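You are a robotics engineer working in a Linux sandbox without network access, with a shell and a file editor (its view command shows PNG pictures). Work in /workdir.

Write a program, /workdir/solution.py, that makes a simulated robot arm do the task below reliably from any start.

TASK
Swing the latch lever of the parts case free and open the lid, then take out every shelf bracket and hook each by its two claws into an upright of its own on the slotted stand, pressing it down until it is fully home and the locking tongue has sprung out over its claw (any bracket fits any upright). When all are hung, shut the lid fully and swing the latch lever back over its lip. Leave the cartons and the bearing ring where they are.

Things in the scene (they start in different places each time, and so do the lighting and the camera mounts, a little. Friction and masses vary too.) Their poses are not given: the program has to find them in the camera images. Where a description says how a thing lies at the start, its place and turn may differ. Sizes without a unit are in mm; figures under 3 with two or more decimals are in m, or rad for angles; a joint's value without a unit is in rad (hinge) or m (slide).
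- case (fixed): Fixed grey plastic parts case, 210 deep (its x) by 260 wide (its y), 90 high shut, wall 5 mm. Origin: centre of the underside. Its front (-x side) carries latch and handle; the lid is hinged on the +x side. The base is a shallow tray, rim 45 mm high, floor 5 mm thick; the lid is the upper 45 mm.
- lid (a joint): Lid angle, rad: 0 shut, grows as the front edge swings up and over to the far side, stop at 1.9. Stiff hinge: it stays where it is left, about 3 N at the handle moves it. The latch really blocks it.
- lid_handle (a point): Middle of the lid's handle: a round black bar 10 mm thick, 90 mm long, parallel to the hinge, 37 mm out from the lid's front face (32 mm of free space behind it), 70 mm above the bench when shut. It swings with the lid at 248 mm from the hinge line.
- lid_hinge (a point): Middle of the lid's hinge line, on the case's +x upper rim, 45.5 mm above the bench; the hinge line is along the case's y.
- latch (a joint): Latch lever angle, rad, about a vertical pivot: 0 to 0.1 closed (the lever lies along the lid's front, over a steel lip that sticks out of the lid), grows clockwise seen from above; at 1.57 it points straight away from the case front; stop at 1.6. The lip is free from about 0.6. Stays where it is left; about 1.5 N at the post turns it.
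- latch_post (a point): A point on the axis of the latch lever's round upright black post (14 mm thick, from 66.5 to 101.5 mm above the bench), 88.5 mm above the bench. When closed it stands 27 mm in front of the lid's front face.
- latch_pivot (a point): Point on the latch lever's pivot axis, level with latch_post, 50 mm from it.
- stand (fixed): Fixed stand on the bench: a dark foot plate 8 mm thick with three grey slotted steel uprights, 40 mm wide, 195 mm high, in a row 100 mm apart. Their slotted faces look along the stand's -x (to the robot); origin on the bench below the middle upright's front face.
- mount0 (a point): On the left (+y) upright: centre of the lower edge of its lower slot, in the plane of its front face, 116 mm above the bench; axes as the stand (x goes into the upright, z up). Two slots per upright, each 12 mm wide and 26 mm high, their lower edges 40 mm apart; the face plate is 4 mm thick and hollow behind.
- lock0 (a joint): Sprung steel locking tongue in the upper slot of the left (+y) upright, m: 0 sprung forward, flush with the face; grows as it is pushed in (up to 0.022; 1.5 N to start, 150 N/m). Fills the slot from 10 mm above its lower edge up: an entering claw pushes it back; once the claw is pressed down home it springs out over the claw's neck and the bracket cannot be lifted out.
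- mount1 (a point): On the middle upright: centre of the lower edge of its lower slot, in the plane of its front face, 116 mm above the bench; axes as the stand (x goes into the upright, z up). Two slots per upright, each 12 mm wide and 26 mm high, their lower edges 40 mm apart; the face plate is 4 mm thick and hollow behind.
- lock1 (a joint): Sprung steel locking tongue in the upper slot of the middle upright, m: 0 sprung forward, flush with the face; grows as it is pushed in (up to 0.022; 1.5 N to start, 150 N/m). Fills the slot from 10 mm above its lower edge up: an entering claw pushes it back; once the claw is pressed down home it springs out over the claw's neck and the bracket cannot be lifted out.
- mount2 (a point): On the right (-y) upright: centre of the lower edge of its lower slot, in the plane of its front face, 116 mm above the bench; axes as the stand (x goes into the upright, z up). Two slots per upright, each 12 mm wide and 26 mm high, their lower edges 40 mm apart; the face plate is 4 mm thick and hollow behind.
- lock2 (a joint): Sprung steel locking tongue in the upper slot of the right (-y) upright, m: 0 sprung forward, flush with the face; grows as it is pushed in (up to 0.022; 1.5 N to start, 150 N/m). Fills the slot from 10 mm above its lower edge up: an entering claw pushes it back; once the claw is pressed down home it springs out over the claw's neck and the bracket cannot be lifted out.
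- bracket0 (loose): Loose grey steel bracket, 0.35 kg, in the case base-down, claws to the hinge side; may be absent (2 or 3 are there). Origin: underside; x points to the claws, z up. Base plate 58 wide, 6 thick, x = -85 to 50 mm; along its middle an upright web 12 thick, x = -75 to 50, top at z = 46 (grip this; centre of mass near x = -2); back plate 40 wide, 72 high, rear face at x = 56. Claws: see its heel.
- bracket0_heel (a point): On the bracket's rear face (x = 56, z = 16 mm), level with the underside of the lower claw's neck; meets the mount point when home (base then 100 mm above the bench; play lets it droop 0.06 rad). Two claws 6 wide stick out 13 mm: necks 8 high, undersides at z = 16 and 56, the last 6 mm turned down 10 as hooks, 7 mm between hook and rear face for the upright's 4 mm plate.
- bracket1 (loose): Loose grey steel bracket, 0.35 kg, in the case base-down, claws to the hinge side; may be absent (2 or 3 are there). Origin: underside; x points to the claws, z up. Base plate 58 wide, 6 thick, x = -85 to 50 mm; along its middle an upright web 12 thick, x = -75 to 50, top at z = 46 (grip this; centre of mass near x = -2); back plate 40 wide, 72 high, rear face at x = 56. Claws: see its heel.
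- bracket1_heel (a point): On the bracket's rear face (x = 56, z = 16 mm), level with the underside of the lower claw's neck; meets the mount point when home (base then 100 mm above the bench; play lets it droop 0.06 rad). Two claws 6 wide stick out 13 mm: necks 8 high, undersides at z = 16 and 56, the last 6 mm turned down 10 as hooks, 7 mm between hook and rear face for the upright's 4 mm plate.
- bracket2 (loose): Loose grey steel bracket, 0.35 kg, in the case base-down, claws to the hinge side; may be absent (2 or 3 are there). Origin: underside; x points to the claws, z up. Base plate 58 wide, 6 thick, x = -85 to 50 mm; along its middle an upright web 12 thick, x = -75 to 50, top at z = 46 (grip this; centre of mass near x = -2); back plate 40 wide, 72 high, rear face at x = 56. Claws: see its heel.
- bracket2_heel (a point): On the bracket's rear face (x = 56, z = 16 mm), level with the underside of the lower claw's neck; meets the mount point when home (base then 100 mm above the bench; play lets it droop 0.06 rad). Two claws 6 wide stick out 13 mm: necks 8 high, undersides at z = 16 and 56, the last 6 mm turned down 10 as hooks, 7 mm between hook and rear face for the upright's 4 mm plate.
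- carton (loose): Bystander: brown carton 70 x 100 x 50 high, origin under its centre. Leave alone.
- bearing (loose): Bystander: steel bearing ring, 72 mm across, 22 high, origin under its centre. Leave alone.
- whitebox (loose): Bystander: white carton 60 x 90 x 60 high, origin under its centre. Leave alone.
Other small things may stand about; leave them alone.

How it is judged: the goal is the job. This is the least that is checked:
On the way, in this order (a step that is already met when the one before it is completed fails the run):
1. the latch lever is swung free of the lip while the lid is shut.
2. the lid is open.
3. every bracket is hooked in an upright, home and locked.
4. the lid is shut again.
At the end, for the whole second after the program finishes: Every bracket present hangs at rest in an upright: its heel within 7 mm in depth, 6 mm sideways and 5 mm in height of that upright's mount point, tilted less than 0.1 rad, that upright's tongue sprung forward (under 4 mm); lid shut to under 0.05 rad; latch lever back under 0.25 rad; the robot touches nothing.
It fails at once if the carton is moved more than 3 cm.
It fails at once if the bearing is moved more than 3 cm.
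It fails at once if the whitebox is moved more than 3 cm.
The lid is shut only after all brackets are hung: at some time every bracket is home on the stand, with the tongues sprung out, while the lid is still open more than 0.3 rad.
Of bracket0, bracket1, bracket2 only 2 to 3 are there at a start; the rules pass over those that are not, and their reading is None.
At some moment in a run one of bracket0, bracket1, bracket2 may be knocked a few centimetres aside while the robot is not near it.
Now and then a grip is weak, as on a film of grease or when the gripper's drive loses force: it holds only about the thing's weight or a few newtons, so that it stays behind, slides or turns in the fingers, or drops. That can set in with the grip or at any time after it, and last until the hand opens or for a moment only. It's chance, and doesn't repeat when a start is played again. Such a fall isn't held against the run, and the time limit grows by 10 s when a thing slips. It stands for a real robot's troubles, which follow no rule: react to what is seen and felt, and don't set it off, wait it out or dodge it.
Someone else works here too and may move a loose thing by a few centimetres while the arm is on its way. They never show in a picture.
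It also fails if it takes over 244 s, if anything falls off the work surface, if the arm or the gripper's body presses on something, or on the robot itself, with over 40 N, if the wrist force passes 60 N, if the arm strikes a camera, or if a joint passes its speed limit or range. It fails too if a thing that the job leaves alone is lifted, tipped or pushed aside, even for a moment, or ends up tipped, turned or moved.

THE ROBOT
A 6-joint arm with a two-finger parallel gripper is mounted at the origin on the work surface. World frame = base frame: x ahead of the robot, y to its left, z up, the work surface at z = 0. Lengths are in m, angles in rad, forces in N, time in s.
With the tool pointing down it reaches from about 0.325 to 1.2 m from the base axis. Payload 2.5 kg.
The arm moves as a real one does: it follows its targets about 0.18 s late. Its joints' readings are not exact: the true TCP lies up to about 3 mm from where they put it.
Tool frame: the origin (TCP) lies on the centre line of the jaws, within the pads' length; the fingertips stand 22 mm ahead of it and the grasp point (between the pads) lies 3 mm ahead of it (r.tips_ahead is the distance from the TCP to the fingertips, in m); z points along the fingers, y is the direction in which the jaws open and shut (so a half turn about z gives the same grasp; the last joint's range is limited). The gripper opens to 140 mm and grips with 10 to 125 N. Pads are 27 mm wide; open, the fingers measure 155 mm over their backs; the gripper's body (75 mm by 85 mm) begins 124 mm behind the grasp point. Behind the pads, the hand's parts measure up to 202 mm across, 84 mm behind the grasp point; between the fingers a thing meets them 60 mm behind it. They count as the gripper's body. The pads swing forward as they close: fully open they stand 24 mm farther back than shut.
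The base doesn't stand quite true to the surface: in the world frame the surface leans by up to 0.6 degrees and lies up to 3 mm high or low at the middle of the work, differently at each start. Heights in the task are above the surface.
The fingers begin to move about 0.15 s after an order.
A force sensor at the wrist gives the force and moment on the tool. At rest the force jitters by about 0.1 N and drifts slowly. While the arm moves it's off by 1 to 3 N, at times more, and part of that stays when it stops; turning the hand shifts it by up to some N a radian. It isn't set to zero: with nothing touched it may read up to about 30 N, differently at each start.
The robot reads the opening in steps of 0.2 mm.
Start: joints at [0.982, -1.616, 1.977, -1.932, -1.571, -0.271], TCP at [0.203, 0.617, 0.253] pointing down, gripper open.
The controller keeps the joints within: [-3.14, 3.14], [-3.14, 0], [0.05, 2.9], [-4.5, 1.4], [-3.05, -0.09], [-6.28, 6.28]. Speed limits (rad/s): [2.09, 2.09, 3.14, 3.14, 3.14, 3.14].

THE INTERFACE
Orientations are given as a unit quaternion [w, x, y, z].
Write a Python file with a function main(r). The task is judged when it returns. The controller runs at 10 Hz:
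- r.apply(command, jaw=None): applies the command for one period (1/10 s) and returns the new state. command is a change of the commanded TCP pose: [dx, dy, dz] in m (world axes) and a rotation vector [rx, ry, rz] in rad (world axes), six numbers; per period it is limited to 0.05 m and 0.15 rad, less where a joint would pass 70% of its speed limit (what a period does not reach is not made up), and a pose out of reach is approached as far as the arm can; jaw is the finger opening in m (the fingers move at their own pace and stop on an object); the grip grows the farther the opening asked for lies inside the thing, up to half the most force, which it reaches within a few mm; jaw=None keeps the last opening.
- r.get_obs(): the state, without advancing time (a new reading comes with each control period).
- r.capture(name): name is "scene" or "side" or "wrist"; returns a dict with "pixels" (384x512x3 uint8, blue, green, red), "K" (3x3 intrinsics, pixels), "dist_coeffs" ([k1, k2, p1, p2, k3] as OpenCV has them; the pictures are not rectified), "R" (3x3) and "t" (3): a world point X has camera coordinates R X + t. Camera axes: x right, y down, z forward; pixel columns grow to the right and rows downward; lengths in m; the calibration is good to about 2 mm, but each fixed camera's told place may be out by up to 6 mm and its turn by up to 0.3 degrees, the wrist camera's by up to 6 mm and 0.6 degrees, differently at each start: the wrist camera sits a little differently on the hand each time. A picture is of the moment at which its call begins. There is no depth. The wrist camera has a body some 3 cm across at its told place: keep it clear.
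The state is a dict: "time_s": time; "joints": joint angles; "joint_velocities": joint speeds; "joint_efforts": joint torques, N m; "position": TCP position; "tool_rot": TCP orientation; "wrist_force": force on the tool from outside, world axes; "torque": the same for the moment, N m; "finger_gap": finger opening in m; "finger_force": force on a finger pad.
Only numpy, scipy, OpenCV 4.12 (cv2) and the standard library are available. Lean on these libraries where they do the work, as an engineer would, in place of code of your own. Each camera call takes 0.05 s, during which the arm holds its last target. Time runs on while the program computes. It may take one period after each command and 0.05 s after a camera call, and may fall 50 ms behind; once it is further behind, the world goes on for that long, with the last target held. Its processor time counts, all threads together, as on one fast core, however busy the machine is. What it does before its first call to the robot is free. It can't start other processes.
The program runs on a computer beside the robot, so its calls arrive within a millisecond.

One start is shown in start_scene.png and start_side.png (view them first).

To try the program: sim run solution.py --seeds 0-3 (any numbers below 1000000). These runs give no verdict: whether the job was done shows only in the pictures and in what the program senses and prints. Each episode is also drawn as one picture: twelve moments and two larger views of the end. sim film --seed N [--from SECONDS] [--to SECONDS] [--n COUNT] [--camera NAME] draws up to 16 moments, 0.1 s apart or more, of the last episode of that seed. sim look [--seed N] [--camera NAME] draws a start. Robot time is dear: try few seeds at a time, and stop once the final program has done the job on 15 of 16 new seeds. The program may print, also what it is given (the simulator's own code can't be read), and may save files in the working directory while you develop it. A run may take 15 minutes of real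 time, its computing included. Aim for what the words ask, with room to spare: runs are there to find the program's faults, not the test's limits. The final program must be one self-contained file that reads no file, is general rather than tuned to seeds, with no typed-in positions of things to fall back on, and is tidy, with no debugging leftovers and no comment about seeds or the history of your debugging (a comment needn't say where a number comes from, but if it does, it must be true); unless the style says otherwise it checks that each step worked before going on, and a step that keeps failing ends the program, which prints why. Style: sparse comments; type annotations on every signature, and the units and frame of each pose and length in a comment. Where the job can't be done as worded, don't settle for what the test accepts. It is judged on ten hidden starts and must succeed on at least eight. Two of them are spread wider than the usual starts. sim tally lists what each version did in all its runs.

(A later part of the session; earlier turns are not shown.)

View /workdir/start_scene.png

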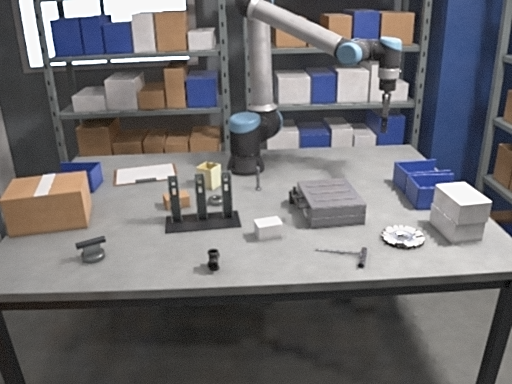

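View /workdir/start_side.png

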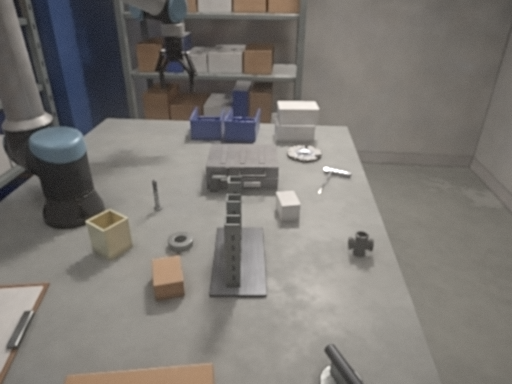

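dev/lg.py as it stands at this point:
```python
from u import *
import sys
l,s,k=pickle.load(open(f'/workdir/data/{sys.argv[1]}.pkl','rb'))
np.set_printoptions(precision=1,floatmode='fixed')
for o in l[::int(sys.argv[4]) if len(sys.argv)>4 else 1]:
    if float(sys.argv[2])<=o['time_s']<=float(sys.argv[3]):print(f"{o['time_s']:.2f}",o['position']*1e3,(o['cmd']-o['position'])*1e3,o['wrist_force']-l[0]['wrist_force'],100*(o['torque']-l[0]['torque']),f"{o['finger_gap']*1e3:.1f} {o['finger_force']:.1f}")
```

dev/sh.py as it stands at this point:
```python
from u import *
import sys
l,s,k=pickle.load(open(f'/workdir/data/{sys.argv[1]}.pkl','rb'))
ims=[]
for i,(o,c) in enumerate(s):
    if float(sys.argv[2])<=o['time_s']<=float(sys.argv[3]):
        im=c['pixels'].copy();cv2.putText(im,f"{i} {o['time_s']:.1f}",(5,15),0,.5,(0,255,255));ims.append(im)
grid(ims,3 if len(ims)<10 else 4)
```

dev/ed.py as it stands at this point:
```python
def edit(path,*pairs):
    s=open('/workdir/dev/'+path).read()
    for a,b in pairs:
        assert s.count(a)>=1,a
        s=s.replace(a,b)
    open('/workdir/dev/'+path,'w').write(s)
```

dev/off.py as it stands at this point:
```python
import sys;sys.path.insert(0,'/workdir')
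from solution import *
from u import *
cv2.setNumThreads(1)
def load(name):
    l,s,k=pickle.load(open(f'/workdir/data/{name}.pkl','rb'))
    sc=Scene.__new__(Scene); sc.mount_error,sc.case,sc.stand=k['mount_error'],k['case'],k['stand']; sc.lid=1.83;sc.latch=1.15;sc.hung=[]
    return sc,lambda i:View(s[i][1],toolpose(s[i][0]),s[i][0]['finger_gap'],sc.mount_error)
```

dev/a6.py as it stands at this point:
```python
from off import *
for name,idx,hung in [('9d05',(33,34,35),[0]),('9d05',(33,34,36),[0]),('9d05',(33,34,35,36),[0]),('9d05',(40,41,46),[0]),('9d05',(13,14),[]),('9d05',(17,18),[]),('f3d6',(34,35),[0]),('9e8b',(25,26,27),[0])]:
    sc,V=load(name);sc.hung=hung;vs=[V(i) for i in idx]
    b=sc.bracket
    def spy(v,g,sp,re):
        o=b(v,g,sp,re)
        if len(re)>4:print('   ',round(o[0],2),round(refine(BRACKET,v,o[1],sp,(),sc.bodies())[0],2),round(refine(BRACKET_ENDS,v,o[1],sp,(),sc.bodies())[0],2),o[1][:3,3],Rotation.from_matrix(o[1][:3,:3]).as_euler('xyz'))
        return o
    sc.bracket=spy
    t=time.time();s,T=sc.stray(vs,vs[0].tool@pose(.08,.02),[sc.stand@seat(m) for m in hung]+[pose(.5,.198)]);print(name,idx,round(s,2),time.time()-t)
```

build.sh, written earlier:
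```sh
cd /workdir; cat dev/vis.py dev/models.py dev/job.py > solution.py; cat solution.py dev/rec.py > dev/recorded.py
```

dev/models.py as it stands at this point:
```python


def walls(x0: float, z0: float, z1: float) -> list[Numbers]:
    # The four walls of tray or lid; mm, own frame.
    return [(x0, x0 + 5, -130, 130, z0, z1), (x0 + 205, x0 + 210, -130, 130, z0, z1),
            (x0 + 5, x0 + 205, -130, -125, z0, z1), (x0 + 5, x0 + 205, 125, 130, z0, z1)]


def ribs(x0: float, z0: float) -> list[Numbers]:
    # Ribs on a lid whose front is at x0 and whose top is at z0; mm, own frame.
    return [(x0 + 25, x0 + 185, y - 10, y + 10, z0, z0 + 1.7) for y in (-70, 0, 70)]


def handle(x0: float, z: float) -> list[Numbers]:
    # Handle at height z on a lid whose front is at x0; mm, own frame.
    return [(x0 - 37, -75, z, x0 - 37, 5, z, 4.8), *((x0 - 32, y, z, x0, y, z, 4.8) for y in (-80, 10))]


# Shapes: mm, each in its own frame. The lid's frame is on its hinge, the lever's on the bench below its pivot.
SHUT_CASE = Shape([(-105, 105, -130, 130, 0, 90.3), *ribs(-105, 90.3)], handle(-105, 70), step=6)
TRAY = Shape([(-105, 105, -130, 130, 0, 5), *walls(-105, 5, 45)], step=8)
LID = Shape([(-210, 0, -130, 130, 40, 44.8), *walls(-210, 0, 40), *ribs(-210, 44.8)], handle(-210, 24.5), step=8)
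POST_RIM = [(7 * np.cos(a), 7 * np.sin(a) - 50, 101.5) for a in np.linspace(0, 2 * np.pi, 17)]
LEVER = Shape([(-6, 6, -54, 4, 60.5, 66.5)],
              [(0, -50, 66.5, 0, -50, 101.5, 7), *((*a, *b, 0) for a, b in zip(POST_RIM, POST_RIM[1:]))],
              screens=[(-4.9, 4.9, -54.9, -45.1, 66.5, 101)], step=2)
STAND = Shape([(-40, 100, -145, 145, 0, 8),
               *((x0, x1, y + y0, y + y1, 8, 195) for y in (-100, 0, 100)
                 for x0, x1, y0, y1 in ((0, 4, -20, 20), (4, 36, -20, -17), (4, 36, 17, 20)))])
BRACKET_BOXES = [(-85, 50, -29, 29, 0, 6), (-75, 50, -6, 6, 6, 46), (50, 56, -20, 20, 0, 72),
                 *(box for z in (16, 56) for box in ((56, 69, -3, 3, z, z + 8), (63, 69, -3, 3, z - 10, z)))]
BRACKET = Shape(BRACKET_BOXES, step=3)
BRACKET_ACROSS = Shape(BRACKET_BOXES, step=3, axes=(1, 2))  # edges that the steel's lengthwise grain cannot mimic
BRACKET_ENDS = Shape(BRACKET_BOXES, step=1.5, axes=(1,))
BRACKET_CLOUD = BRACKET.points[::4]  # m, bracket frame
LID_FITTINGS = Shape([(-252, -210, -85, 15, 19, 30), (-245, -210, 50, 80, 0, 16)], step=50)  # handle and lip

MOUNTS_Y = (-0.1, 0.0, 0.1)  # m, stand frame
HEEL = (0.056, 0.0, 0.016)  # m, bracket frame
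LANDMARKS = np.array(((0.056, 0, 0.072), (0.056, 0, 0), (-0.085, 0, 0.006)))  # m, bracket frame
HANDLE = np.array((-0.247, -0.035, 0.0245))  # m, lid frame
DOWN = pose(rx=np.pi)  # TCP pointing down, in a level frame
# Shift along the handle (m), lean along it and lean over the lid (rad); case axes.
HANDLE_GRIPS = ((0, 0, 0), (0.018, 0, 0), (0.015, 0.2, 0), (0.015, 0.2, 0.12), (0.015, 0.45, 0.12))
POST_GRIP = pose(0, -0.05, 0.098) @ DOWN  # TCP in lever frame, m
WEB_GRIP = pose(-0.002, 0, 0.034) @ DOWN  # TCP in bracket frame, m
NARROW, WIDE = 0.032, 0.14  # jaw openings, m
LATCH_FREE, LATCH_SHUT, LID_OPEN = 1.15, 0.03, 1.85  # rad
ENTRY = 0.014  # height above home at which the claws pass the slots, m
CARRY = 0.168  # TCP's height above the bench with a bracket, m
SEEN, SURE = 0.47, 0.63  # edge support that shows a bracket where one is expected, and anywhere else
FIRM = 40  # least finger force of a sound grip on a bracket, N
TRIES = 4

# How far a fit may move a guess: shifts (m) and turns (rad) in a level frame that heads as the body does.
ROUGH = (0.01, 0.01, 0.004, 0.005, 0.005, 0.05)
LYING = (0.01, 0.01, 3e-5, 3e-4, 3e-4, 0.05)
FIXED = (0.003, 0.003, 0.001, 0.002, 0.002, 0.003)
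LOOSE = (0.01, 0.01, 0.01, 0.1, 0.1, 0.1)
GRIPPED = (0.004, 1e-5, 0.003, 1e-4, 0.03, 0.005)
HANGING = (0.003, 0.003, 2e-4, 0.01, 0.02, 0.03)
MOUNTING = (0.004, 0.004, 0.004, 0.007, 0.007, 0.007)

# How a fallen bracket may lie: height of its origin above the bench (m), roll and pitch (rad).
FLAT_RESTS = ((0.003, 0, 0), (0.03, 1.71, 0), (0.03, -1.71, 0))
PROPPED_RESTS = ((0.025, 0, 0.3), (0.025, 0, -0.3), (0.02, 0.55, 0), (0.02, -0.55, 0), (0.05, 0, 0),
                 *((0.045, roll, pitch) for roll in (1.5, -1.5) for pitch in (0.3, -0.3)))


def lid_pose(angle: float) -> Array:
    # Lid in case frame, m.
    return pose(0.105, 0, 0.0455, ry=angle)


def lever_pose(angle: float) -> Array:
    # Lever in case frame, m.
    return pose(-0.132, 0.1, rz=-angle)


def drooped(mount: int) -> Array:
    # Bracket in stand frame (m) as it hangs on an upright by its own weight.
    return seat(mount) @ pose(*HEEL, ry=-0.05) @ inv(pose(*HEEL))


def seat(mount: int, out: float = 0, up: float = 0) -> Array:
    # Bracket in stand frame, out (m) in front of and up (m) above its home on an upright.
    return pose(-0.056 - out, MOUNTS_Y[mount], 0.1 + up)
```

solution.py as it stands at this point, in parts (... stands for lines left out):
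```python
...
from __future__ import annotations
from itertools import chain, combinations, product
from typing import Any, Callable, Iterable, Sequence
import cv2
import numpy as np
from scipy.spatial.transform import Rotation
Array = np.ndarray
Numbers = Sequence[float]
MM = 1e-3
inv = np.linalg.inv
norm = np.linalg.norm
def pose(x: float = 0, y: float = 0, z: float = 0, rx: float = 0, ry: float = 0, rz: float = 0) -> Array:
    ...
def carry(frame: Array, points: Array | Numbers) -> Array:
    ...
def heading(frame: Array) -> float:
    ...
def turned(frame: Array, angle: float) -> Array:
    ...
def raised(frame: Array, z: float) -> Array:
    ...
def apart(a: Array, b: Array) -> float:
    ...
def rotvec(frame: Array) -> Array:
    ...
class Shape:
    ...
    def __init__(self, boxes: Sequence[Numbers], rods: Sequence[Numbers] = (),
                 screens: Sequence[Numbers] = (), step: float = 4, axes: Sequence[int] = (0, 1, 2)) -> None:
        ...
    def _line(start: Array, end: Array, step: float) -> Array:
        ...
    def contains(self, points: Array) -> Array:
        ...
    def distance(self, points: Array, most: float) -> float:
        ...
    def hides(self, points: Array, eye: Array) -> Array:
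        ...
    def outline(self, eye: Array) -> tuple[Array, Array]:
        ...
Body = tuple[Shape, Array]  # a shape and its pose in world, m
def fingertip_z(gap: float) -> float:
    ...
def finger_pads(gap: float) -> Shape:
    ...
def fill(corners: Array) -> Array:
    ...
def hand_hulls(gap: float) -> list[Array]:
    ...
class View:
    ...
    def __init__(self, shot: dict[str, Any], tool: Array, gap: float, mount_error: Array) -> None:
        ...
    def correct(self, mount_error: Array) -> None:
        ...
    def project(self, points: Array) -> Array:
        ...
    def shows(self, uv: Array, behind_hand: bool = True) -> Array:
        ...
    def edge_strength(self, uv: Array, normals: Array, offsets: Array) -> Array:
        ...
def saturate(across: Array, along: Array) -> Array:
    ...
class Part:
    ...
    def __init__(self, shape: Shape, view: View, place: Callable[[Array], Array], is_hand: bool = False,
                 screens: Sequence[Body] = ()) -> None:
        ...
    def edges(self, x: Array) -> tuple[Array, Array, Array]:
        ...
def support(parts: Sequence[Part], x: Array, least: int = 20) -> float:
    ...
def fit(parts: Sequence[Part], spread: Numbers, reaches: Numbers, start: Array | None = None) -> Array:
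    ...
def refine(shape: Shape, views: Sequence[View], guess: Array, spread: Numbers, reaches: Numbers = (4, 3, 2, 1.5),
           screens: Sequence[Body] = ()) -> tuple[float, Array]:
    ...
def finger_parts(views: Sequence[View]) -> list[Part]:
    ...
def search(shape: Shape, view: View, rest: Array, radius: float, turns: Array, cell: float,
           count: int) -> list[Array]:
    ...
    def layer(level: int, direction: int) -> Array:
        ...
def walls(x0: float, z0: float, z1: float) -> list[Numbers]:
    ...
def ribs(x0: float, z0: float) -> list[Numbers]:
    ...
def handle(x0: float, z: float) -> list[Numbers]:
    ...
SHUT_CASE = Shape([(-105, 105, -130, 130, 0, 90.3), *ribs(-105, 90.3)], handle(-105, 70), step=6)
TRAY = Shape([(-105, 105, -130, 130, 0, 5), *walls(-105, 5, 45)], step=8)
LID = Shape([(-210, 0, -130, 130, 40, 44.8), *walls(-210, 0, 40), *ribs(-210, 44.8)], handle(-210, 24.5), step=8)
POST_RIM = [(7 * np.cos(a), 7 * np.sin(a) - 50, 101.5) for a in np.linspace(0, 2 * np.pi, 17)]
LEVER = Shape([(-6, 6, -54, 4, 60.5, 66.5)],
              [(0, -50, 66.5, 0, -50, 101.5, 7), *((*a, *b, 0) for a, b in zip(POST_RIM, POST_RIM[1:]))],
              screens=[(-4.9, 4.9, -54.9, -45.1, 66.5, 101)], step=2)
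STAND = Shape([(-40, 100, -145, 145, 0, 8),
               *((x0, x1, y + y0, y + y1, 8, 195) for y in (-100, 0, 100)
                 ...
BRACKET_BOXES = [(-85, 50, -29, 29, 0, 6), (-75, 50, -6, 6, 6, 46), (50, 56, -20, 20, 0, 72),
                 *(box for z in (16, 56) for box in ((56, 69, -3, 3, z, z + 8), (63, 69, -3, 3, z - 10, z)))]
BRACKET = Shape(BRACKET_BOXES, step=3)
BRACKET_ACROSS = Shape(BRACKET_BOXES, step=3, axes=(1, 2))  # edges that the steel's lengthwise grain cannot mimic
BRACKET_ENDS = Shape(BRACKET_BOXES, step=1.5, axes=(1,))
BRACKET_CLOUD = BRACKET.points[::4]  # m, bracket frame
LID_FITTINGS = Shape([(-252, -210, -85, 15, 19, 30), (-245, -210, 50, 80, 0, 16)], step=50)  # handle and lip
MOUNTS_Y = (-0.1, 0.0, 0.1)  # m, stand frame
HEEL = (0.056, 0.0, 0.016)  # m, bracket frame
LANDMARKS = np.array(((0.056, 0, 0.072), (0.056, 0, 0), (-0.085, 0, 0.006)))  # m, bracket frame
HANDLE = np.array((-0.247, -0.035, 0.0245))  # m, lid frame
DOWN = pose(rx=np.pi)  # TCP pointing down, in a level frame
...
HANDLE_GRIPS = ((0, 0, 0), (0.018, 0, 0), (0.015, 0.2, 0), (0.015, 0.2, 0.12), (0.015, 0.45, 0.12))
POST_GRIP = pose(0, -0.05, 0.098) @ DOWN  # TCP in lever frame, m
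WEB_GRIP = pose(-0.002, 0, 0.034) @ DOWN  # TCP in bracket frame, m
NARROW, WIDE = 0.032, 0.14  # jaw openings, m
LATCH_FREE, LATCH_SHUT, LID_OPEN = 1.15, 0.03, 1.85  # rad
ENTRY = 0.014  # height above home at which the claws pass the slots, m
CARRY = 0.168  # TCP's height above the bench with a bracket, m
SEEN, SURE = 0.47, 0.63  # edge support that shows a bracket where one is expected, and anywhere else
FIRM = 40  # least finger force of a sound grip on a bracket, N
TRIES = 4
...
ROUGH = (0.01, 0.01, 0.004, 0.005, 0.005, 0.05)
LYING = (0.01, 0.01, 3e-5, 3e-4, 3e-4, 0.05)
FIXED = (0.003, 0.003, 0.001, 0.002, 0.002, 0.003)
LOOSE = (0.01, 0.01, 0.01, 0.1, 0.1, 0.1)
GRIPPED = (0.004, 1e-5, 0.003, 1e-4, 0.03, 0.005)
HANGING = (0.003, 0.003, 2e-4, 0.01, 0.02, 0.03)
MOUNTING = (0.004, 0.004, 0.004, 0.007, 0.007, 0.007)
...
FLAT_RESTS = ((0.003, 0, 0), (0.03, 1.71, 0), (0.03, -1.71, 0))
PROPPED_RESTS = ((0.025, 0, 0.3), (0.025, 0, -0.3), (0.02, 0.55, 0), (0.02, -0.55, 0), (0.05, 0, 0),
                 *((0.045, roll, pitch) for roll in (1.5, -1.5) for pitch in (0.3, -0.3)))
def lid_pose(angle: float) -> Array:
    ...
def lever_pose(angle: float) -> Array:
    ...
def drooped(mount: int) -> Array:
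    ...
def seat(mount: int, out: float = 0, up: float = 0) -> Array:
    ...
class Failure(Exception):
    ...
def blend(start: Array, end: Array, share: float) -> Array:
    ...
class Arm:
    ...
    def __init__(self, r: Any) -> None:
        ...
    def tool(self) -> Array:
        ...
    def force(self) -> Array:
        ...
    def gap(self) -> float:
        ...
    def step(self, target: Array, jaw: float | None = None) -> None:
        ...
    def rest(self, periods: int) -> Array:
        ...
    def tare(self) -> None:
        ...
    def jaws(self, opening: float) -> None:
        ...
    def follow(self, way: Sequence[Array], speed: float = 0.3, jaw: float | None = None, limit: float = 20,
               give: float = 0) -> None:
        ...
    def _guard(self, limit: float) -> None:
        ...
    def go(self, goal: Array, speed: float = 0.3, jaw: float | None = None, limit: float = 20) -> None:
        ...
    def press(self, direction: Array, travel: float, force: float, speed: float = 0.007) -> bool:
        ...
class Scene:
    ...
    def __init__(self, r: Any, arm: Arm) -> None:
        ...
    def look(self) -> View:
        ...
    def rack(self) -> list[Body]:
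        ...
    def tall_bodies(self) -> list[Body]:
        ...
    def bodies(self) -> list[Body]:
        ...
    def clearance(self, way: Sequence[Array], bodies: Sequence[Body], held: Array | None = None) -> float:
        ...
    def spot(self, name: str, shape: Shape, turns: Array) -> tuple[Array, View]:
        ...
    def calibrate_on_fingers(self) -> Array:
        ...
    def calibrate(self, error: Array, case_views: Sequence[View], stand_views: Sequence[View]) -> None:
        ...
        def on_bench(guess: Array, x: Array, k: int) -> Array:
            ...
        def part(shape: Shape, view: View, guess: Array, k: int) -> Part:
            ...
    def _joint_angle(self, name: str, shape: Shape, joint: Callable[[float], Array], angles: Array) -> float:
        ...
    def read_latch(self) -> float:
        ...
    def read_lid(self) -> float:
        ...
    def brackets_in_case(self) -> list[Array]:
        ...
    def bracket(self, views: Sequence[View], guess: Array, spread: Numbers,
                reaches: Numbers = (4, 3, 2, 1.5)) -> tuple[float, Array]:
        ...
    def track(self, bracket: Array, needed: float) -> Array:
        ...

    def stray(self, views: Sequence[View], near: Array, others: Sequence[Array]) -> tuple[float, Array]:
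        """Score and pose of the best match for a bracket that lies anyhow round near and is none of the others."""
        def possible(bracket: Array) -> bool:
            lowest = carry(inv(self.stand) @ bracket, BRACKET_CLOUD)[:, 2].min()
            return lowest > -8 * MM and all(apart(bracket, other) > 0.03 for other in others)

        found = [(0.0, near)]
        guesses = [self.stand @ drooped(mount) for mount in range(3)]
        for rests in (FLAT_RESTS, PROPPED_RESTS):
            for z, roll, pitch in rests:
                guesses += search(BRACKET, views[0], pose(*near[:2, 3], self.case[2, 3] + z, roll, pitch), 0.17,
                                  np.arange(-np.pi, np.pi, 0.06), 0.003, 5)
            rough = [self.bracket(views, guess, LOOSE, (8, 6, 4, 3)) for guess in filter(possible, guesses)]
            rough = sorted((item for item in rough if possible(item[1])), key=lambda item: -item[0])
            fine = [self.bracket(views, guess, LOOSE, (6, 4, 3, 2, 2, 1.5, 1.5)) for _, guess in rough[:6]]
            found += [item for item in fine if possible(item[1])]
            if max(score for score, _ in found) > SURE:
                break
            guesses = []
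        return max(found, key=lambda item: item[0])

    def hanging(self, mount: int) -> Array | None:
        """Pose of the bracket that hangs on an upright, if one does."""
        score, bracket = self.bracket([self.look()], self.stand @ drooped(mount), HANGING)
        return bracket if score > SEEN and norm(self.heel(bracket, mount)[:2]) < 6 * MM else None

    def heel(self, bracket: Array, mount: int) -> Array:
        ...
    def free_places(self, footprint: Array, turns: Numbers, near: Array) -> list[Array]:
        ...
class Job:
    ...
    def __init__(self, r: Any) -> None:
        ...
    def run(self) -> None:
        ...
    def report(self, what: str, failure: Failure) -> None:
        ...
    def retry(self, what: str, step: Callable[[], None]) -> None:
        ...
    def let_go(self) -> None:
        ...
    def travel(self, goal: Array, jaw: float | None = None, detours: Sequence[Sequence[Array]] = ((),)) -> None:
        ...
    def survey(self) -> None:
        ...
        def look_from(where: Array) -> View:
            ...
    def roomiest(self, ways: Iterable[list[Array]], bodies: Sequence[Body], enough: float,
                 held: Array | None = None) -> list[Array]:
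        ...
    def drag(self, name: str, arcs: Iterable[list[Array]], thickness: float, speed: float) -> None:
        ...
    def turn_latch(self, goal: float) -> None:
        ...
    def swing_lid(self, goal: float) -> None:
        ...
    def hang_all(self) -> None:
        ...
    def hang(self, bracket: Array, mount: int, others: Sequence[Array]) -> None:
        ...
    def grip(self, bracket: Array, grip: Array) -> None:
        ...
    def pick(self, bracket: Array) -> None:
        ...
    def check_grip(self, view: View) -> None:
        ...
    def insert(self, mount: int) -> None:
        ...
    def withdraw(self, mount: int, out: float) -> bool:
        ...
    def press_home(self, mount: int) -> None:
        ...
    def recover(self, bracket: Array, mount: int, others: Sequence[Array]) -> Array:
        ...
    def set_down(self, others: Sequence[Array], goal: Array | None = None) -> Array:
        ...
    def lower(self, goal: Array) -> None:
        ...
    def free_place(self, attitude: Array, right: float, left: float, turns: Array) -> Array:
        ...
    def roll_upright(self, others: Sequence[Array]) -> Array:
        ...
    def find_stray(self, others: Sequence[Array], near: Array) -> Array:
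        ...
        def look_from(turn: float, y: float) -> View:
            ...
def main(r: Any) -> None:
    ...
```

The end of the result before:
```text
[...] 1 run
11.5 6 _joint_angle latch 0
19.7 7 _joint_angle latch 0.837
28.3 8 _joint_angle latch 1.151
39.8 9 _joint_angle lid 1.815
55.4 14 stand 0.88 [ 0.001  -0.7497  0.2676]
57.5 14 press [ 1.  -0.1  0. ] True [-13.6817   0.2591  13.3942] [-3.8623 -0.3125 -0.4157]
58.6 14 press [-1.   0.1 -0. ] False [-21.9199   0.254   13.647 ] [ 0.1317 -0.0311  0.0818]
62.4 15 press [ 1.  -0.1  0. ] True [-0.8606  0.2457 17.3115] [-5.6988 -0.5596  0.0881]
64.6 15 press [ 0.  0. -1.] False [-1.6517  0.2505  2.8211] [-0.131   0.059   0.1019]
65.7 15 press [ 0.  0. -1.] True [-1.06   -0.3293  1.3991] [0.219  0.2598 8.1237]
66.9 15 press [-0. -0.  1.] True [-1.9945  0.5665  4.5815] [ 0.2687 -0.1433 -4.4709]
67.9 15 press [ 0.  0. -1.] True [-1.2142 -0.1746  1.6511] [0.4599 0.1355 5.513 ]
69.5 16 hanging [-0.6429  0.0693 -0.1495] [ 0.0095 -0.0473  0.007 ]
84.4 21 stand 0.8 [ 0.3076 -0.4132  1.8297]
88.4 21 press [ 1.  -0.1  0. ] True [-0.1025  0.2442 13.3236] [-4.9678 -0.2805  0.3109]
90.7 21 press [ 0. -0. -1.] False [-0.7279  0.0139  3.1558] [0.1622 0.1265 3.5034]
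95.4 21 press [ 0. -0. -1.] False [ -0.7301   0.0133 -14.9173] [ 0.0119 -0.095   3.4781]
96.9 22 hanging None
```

```bash
cd /workdir; python3 dev/lg.py f7b3 88.3 90.5;  python3 dev/lg.py f7b3 94.5 96.5 3; python3 dev/sh.py f7b3 84 125;  awk '$1>96' data/f7b3.txt | grep 'bracket 0.[5-9]'
```

View /workdir/m.png

```text
88.32 [ 488.8 -285.7  145.6] [ 0.1 -0.3  0.8] [-8.2 -0.9 -1.6] [  4.6 286.9  21.2] 9.8 61.1
88.42 [ 488.6 -285.7  145.8] [ 0.3 -0.3  0.6] [-3.3 -1.0 -2.9] [  1.0 148.8  24.8] 9.8 60.9
88.52 [ 488.5 -285.7  145.9] [-0.1 -0.2  0.5] [-1.8 -1.2 -3.5] [ -1.6 107.1  26.2] 9.8 60.9
88.62 [ 488.2 -285.7  145.9] [-0.3 -0.2  0.5] [-1.9 -1.1 -3.6] [ -1.0 107.5  26.7] 9.8 60.9
88.72 [ 487.8 -285.6  145.9] [ 0.1 -0.2  0.5] [-1.8 -1.1 -3.6] [ -1.5 106.7  26.2] 9.8 60.9
88.82 [ 487.6 -285.6  145.9] [ 0.3 -0.3  0.5] [-1.6 -1.3 -3.5] [ -1.3 105.8  25.9] 9.8 60.9
88.92 [ 487.5 -285.6  145.9] [ 0.4 -0.3  0.5] [-1.6 -1.2 -3.6] [  0.0 106.0  27.0] 9.8 60.9
89.02 [ 487.6 -285.7  146.0] [ 0.3 -0.2 -0.3] [ 1.6 -1.0  0.5] [ 9.9 -1.5 31.0] 12.7 0.0
89.12 [ 487.5 -285.5  145.6] [ 0.4 -0.4 -0.6] [-0.1 -4.3 -1.9] [-76.6  44.9  28.2] 12.9 0.8
89.22 [ 487.9 -285.9  145.4] [ 0.0 -0.0 -1.1] [ 2.1 -0.8  0.2] [10.6  0.3 31.9] 12.9 0.0
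89.32 [ 487.9 -285.9  144.8] [ 0.0 -0.0 -1.2] [ 1.8 -0.7  0.3] [10.4 -0.5 31.5] 12.9 0.0
89.42 [ 487.9 -285.9  144.1] [ 0.0  0.0 -1.2] [ 1.5 -0.8 -0.0] [11.2  0.4 30.5] 12.9 0.0
89.52 [ 487.9 -285.9  143.4] [ 0.0  0.0 -1.2] [ 1.6 -0.9  0.1] [10.9  0.5 31.9] 12.9 0.0
89.62 [ 488.0 -285.9  142.8] [ 0.0  0.0 -1.2] [ 1.9 -0.8  0.2] [10.6  0.8 30.8] 12.9 0.0
89.72 [ 488.0 -285.9  142.1] [ 0.0  0.0 -1.2] [ 1.9 -0.8  0.2] [10.9 -0.1 30.6] 12.9 0.0
89.82 [ 488.0 -285.9  141.4] [ 0.0  0.0 -1.2] [ 1.9 -0.8  0.0] [12.0  0.5 31.0] 12.9 0.0
89.92 [ 488.0 -285.9  140.7] [-0.0 -0.0 -1.2] [ 1.7 -0.7  0.0] [11.0  0.5 31.3] 12.9 0.0
90.02 [ 488.0 -285.9  140.0] [ 0.0 -0.0 -1.2] [ 1.7 -1.0 -0.1] [11.4 -0.0 31.9] 12.9 0.0
90.12 [ 488.0 -285.9  139.3] [ 0.0 -0.0 -1.2] [ 1.8 -0.9  0.2] [11.6  0.5 31.4] 12.9 0.0
90.22 [ 488.0 -285.9  138.6] [ 0.0 -0.0 -1.2] [ 1.8 -0.9 -0.0] [11.2 -0.1 31.3] 12.9 0.0
90.32 [ 488.0 -285.9  137.9] [ 0.0 -0.0 -1.2] [ 1.6 -0.8  0.3] [10.9 -0.1 30.9] 12.9 0.0
90.42 [ 488.0 -285.9  137.3] [ 0.0 -0.0 -1.2] [ 1.6 -0.5  0.1] [11.5  0.3 30.9] 12.9 0.0
94.62 [ 488.1 -285.9  120.5] [ 0.0  0.0 -0.7] [ 2.0 -0.7  0.3] [11.3 -0.1 32.5] 12.9 0.0
94.92 [ 488.1 -285.9  119.3] [ 0.0 -0.0 -0.7] [ 1.8 -0.6  0.5] [11.2 -0.4 31.8] 12.9 0.0
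95.22 [ 488.1 -285.9  118.1] [ 0.0 -0.0 -0.7] [ 1.8 -0.8  0.3] [10.9 -0.5 30.9] 12.9 0.0
95.52 [ 488.1 -285.9  117.4] [ 0.0  0.0 -0.0] [ 1.8 -0.8  0.2] [10.5 -0.5 31.2] 12.9 0.0
95.82 [ 488.1 -285.9  117.4] [0.0 0.0 0.0] [ 1.8 -0.7  0.3] [10.7 -0.7 31.5] 32.0 0.0
96.12 [ 488.0 -285.8  124.3] [ 0.0 -0.1 15.6] [ 1.7 -0.2 -0.4] [12.1  0.1 30.4] 32.0 0.0
96.42 [ 488.0 -286.1  156.9] [-0.3  0.2 16.7] [ 1.9 -0.7  0.2] [11.1  0.5 31.4] 32.0 0.0
103.2 25 bracket 0.5 [ 0.419  -0.2879  0.0311] [-0.0132 -0.319   2.9107]
103.2 25 bracket 0.5 [ 0.4539 -0.2952  0.0302] [ 0.0216  0.0869 -0.2182]
103.2 25 bracket 0.5 [ 0.4533 -0.2952  0.0275] [ 0.0196  0.0895 -0.2128]
103.2 25 bracket 0.5 [ 0.418  -0.2882  0.0278] [-0.0065 -0.3172  2.9132]
113.2 26 bracket 0.5 [ 0.4211 -0.2883  0.0268] [-0.02   -0.2708  2.9143]
113.2 26 bracket 0.51 [ 0.4199 -0.2879  0.0295] [-0.0196 -0.2999  2.9119]
```

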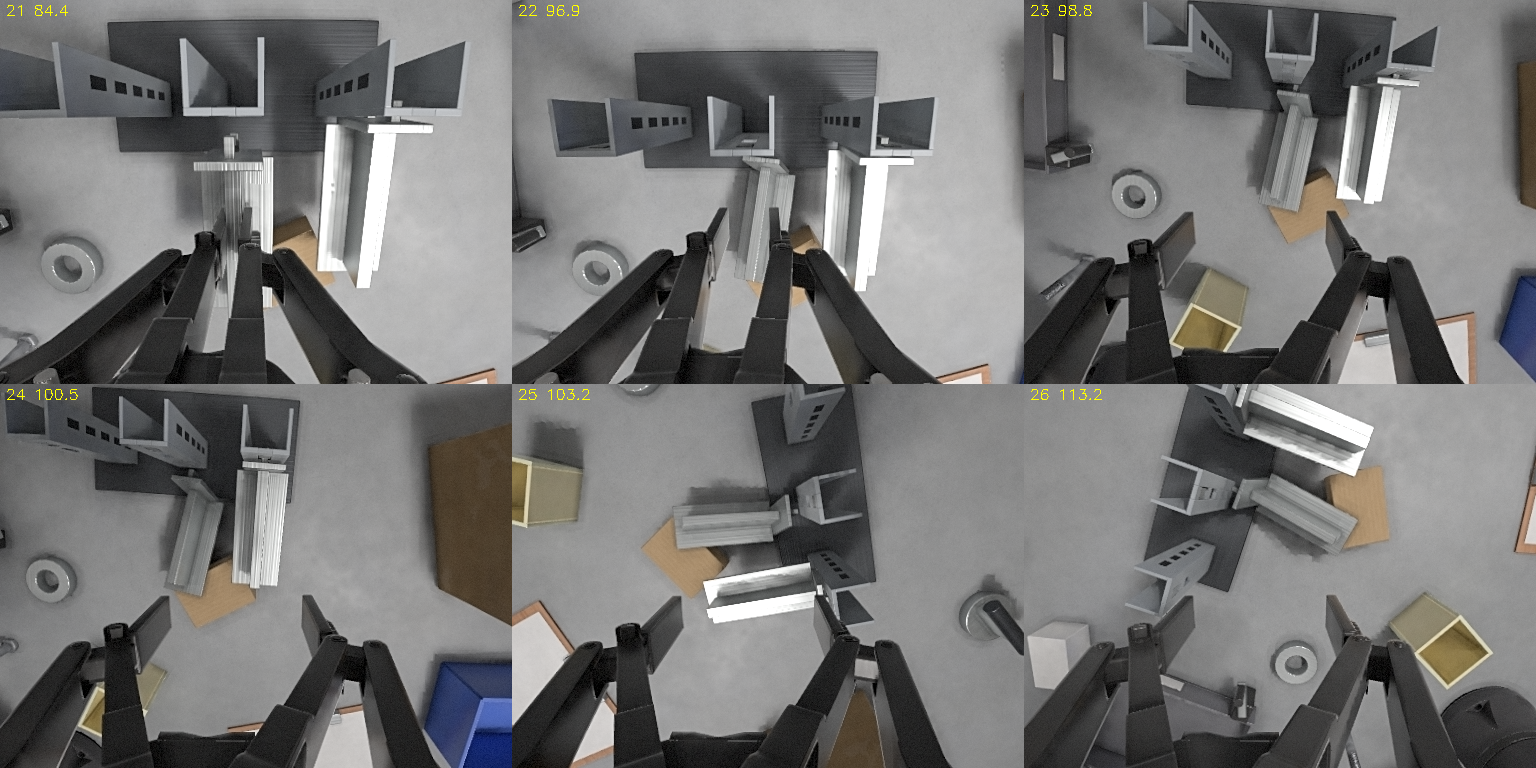

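```bash
cd /workdir/dev; python3 - <<'E'
from ed import edit
s=open('job.py').read()
def between(a,b): i=s.index(a); return s[i:s.index(b,i)]
edit('job.py',(between("        found = [(0.0, near)]","    def hanging("),'''        def lying(centre: Array, roll: float, pitch: float) -> Array:
            attitude = pose(rx=roll, ry=pitch, rz=heading(centre))
            touching = self.case[2, 3] + 3 * MM - carry(attitude, BRACKET_CLOUD)[:, 2].min()
            return raised(pose(*centre[:3, 3]) @ attitude, touching)

        def matches(guesses: Iterable[Array]) -> list[tuple[float, Array]]:
            found = []
            for reaches in ((8, 6, 4, 3), (6, 4, 3, 2, 2, 1.5, 1.5)):
                found = [self.bracket(views, guess, LOOSE, reaches) for guess in filter(possible, guesses)]
                found = sorted((item for item in found if possible(item[1])), key=lambda item: -item[0])
                guesses = [bracket for _, bracket in found[:6]]
            return found

        flat = matches(chain([self.stand @ drooped(mount) for mount in range(3)],
                             *(search(BRACKET, views[0], lying(pose(*near[:2, 3]), roll, 0), 0.17,
                                      np.arange(-np.pi, np.pi, 0.06), 0.003, 5) for roll in FLAT_ROLLS)))
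        best = flat[0] if flat else (0.0, near)
        # A bracket propped on something still shows its place and its axis to a flat model.
        turns = np.add.outer((0, np.pi), (-0.1, -0.05, 0, 0.05, 0.1)).ravel()
        for axis in [best[1], *(bracket for _, bracket in flat if apart(bracket, best[1]) > 0.06)][:2]:
            if best[0] < SURE:
                propped = matches(chain(*(search(BRACKET, views[0], lying(axis, *tilt), 0.06, turns, 0.003, 1)
                                          for tilt in product(PROPPED_ROLLS, PROPPED_PITCHES))))
                best = max([best, *propped], key=lambda item: item[0])
        return best

'''))
s=open('models.py').read()
edit('models.py',(between("# How a fallen","\n\ndef lid_pose"),'''# How a fallen bracket may lie; rad, level frame.
FLAT_ROLLS = (0, 1.71, -1.71)
PROPPED_ROLLS = (0, 0.3, -0.3, 0.65, -0.65, 1.4, -1.4, 1.8, -1.8)
PROPPED_PITCHES = (0, 0.22, -0.22, 0.45, -0.45)
'''))
E
sh build.sh; cat > a6.py <<'E'
from off import *
ims=[]
for name,idx,hung in [('f7b3',(23,24,25),[0]),('f7b3',(25,24,23,26),[0]),('9d05',(34,35,36),[0]),('9d05',(36,35,34,37),[0]),('f3d6',(34,35),[0]),('f3d6',(13,14),[]),('9e8b',(25,26,27),[0])]:
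    sc,V=load(name);sc.hung=hung;vs=[V(i) for i in idx]
    t=time.time();s,T=sc.stray(vs,V(min(idx)).tool@pose(.07,.02),[sc.stand@seat(m) for m in hung]);print(name,idx,round(s,2),round(time.time()-t,1),T[:3,3],Rotation.from_matrix(T[:3,:3]).as_euler('xyz'))
    if len(idx)==3:
        for v in vs: ims.append(draw(v,[Part(BRACKET,v,lambda x:inv(v.camera)@T)],0,3)[180:690,400:1000])
grid(ims[:6],3)
E
python3 a6.py
```

View /workdir/m.png

```text
f7b3 (23, 24, 25) 0.76 8.9 [ 0.4531 -0.2962  0.0254] [-0.2447  0.2984 -0.2295]
f7b3 (25, 24, 23, 26) 0.72 11.4 [ 0.453  -0.2964  0.0249] [-0.2458  0.2999 -0.2291]
9d05 (34, 35, 36) 0.61 16.6 [ 0.4679 -0.2209  0.0311] [ 1.8305 -0.091  -0.7467]
9d05 (36, 35, 34, 37) 0.63 20.4 [ 0.4616 -0.2294  0.0293] [ 1.4674 -0.1194 -0.744 ]
f3d6 (34, 35) 0.76 3.1 [ 0.4378 -0.1466  0.0159] [ 0.1184  0.1441 -0.0052]
f3d6 (13, 14) 0.74 3.2 [ 0.4823  0.0961 -0.0003] [ 0.0075 -0.0139  0.8301]
9e8b (25, 26, 27) 0.71 3.6 [ 0.6022 -0.1725  0.0943] [ 0.0098 -0.0533 -0.0911]
```

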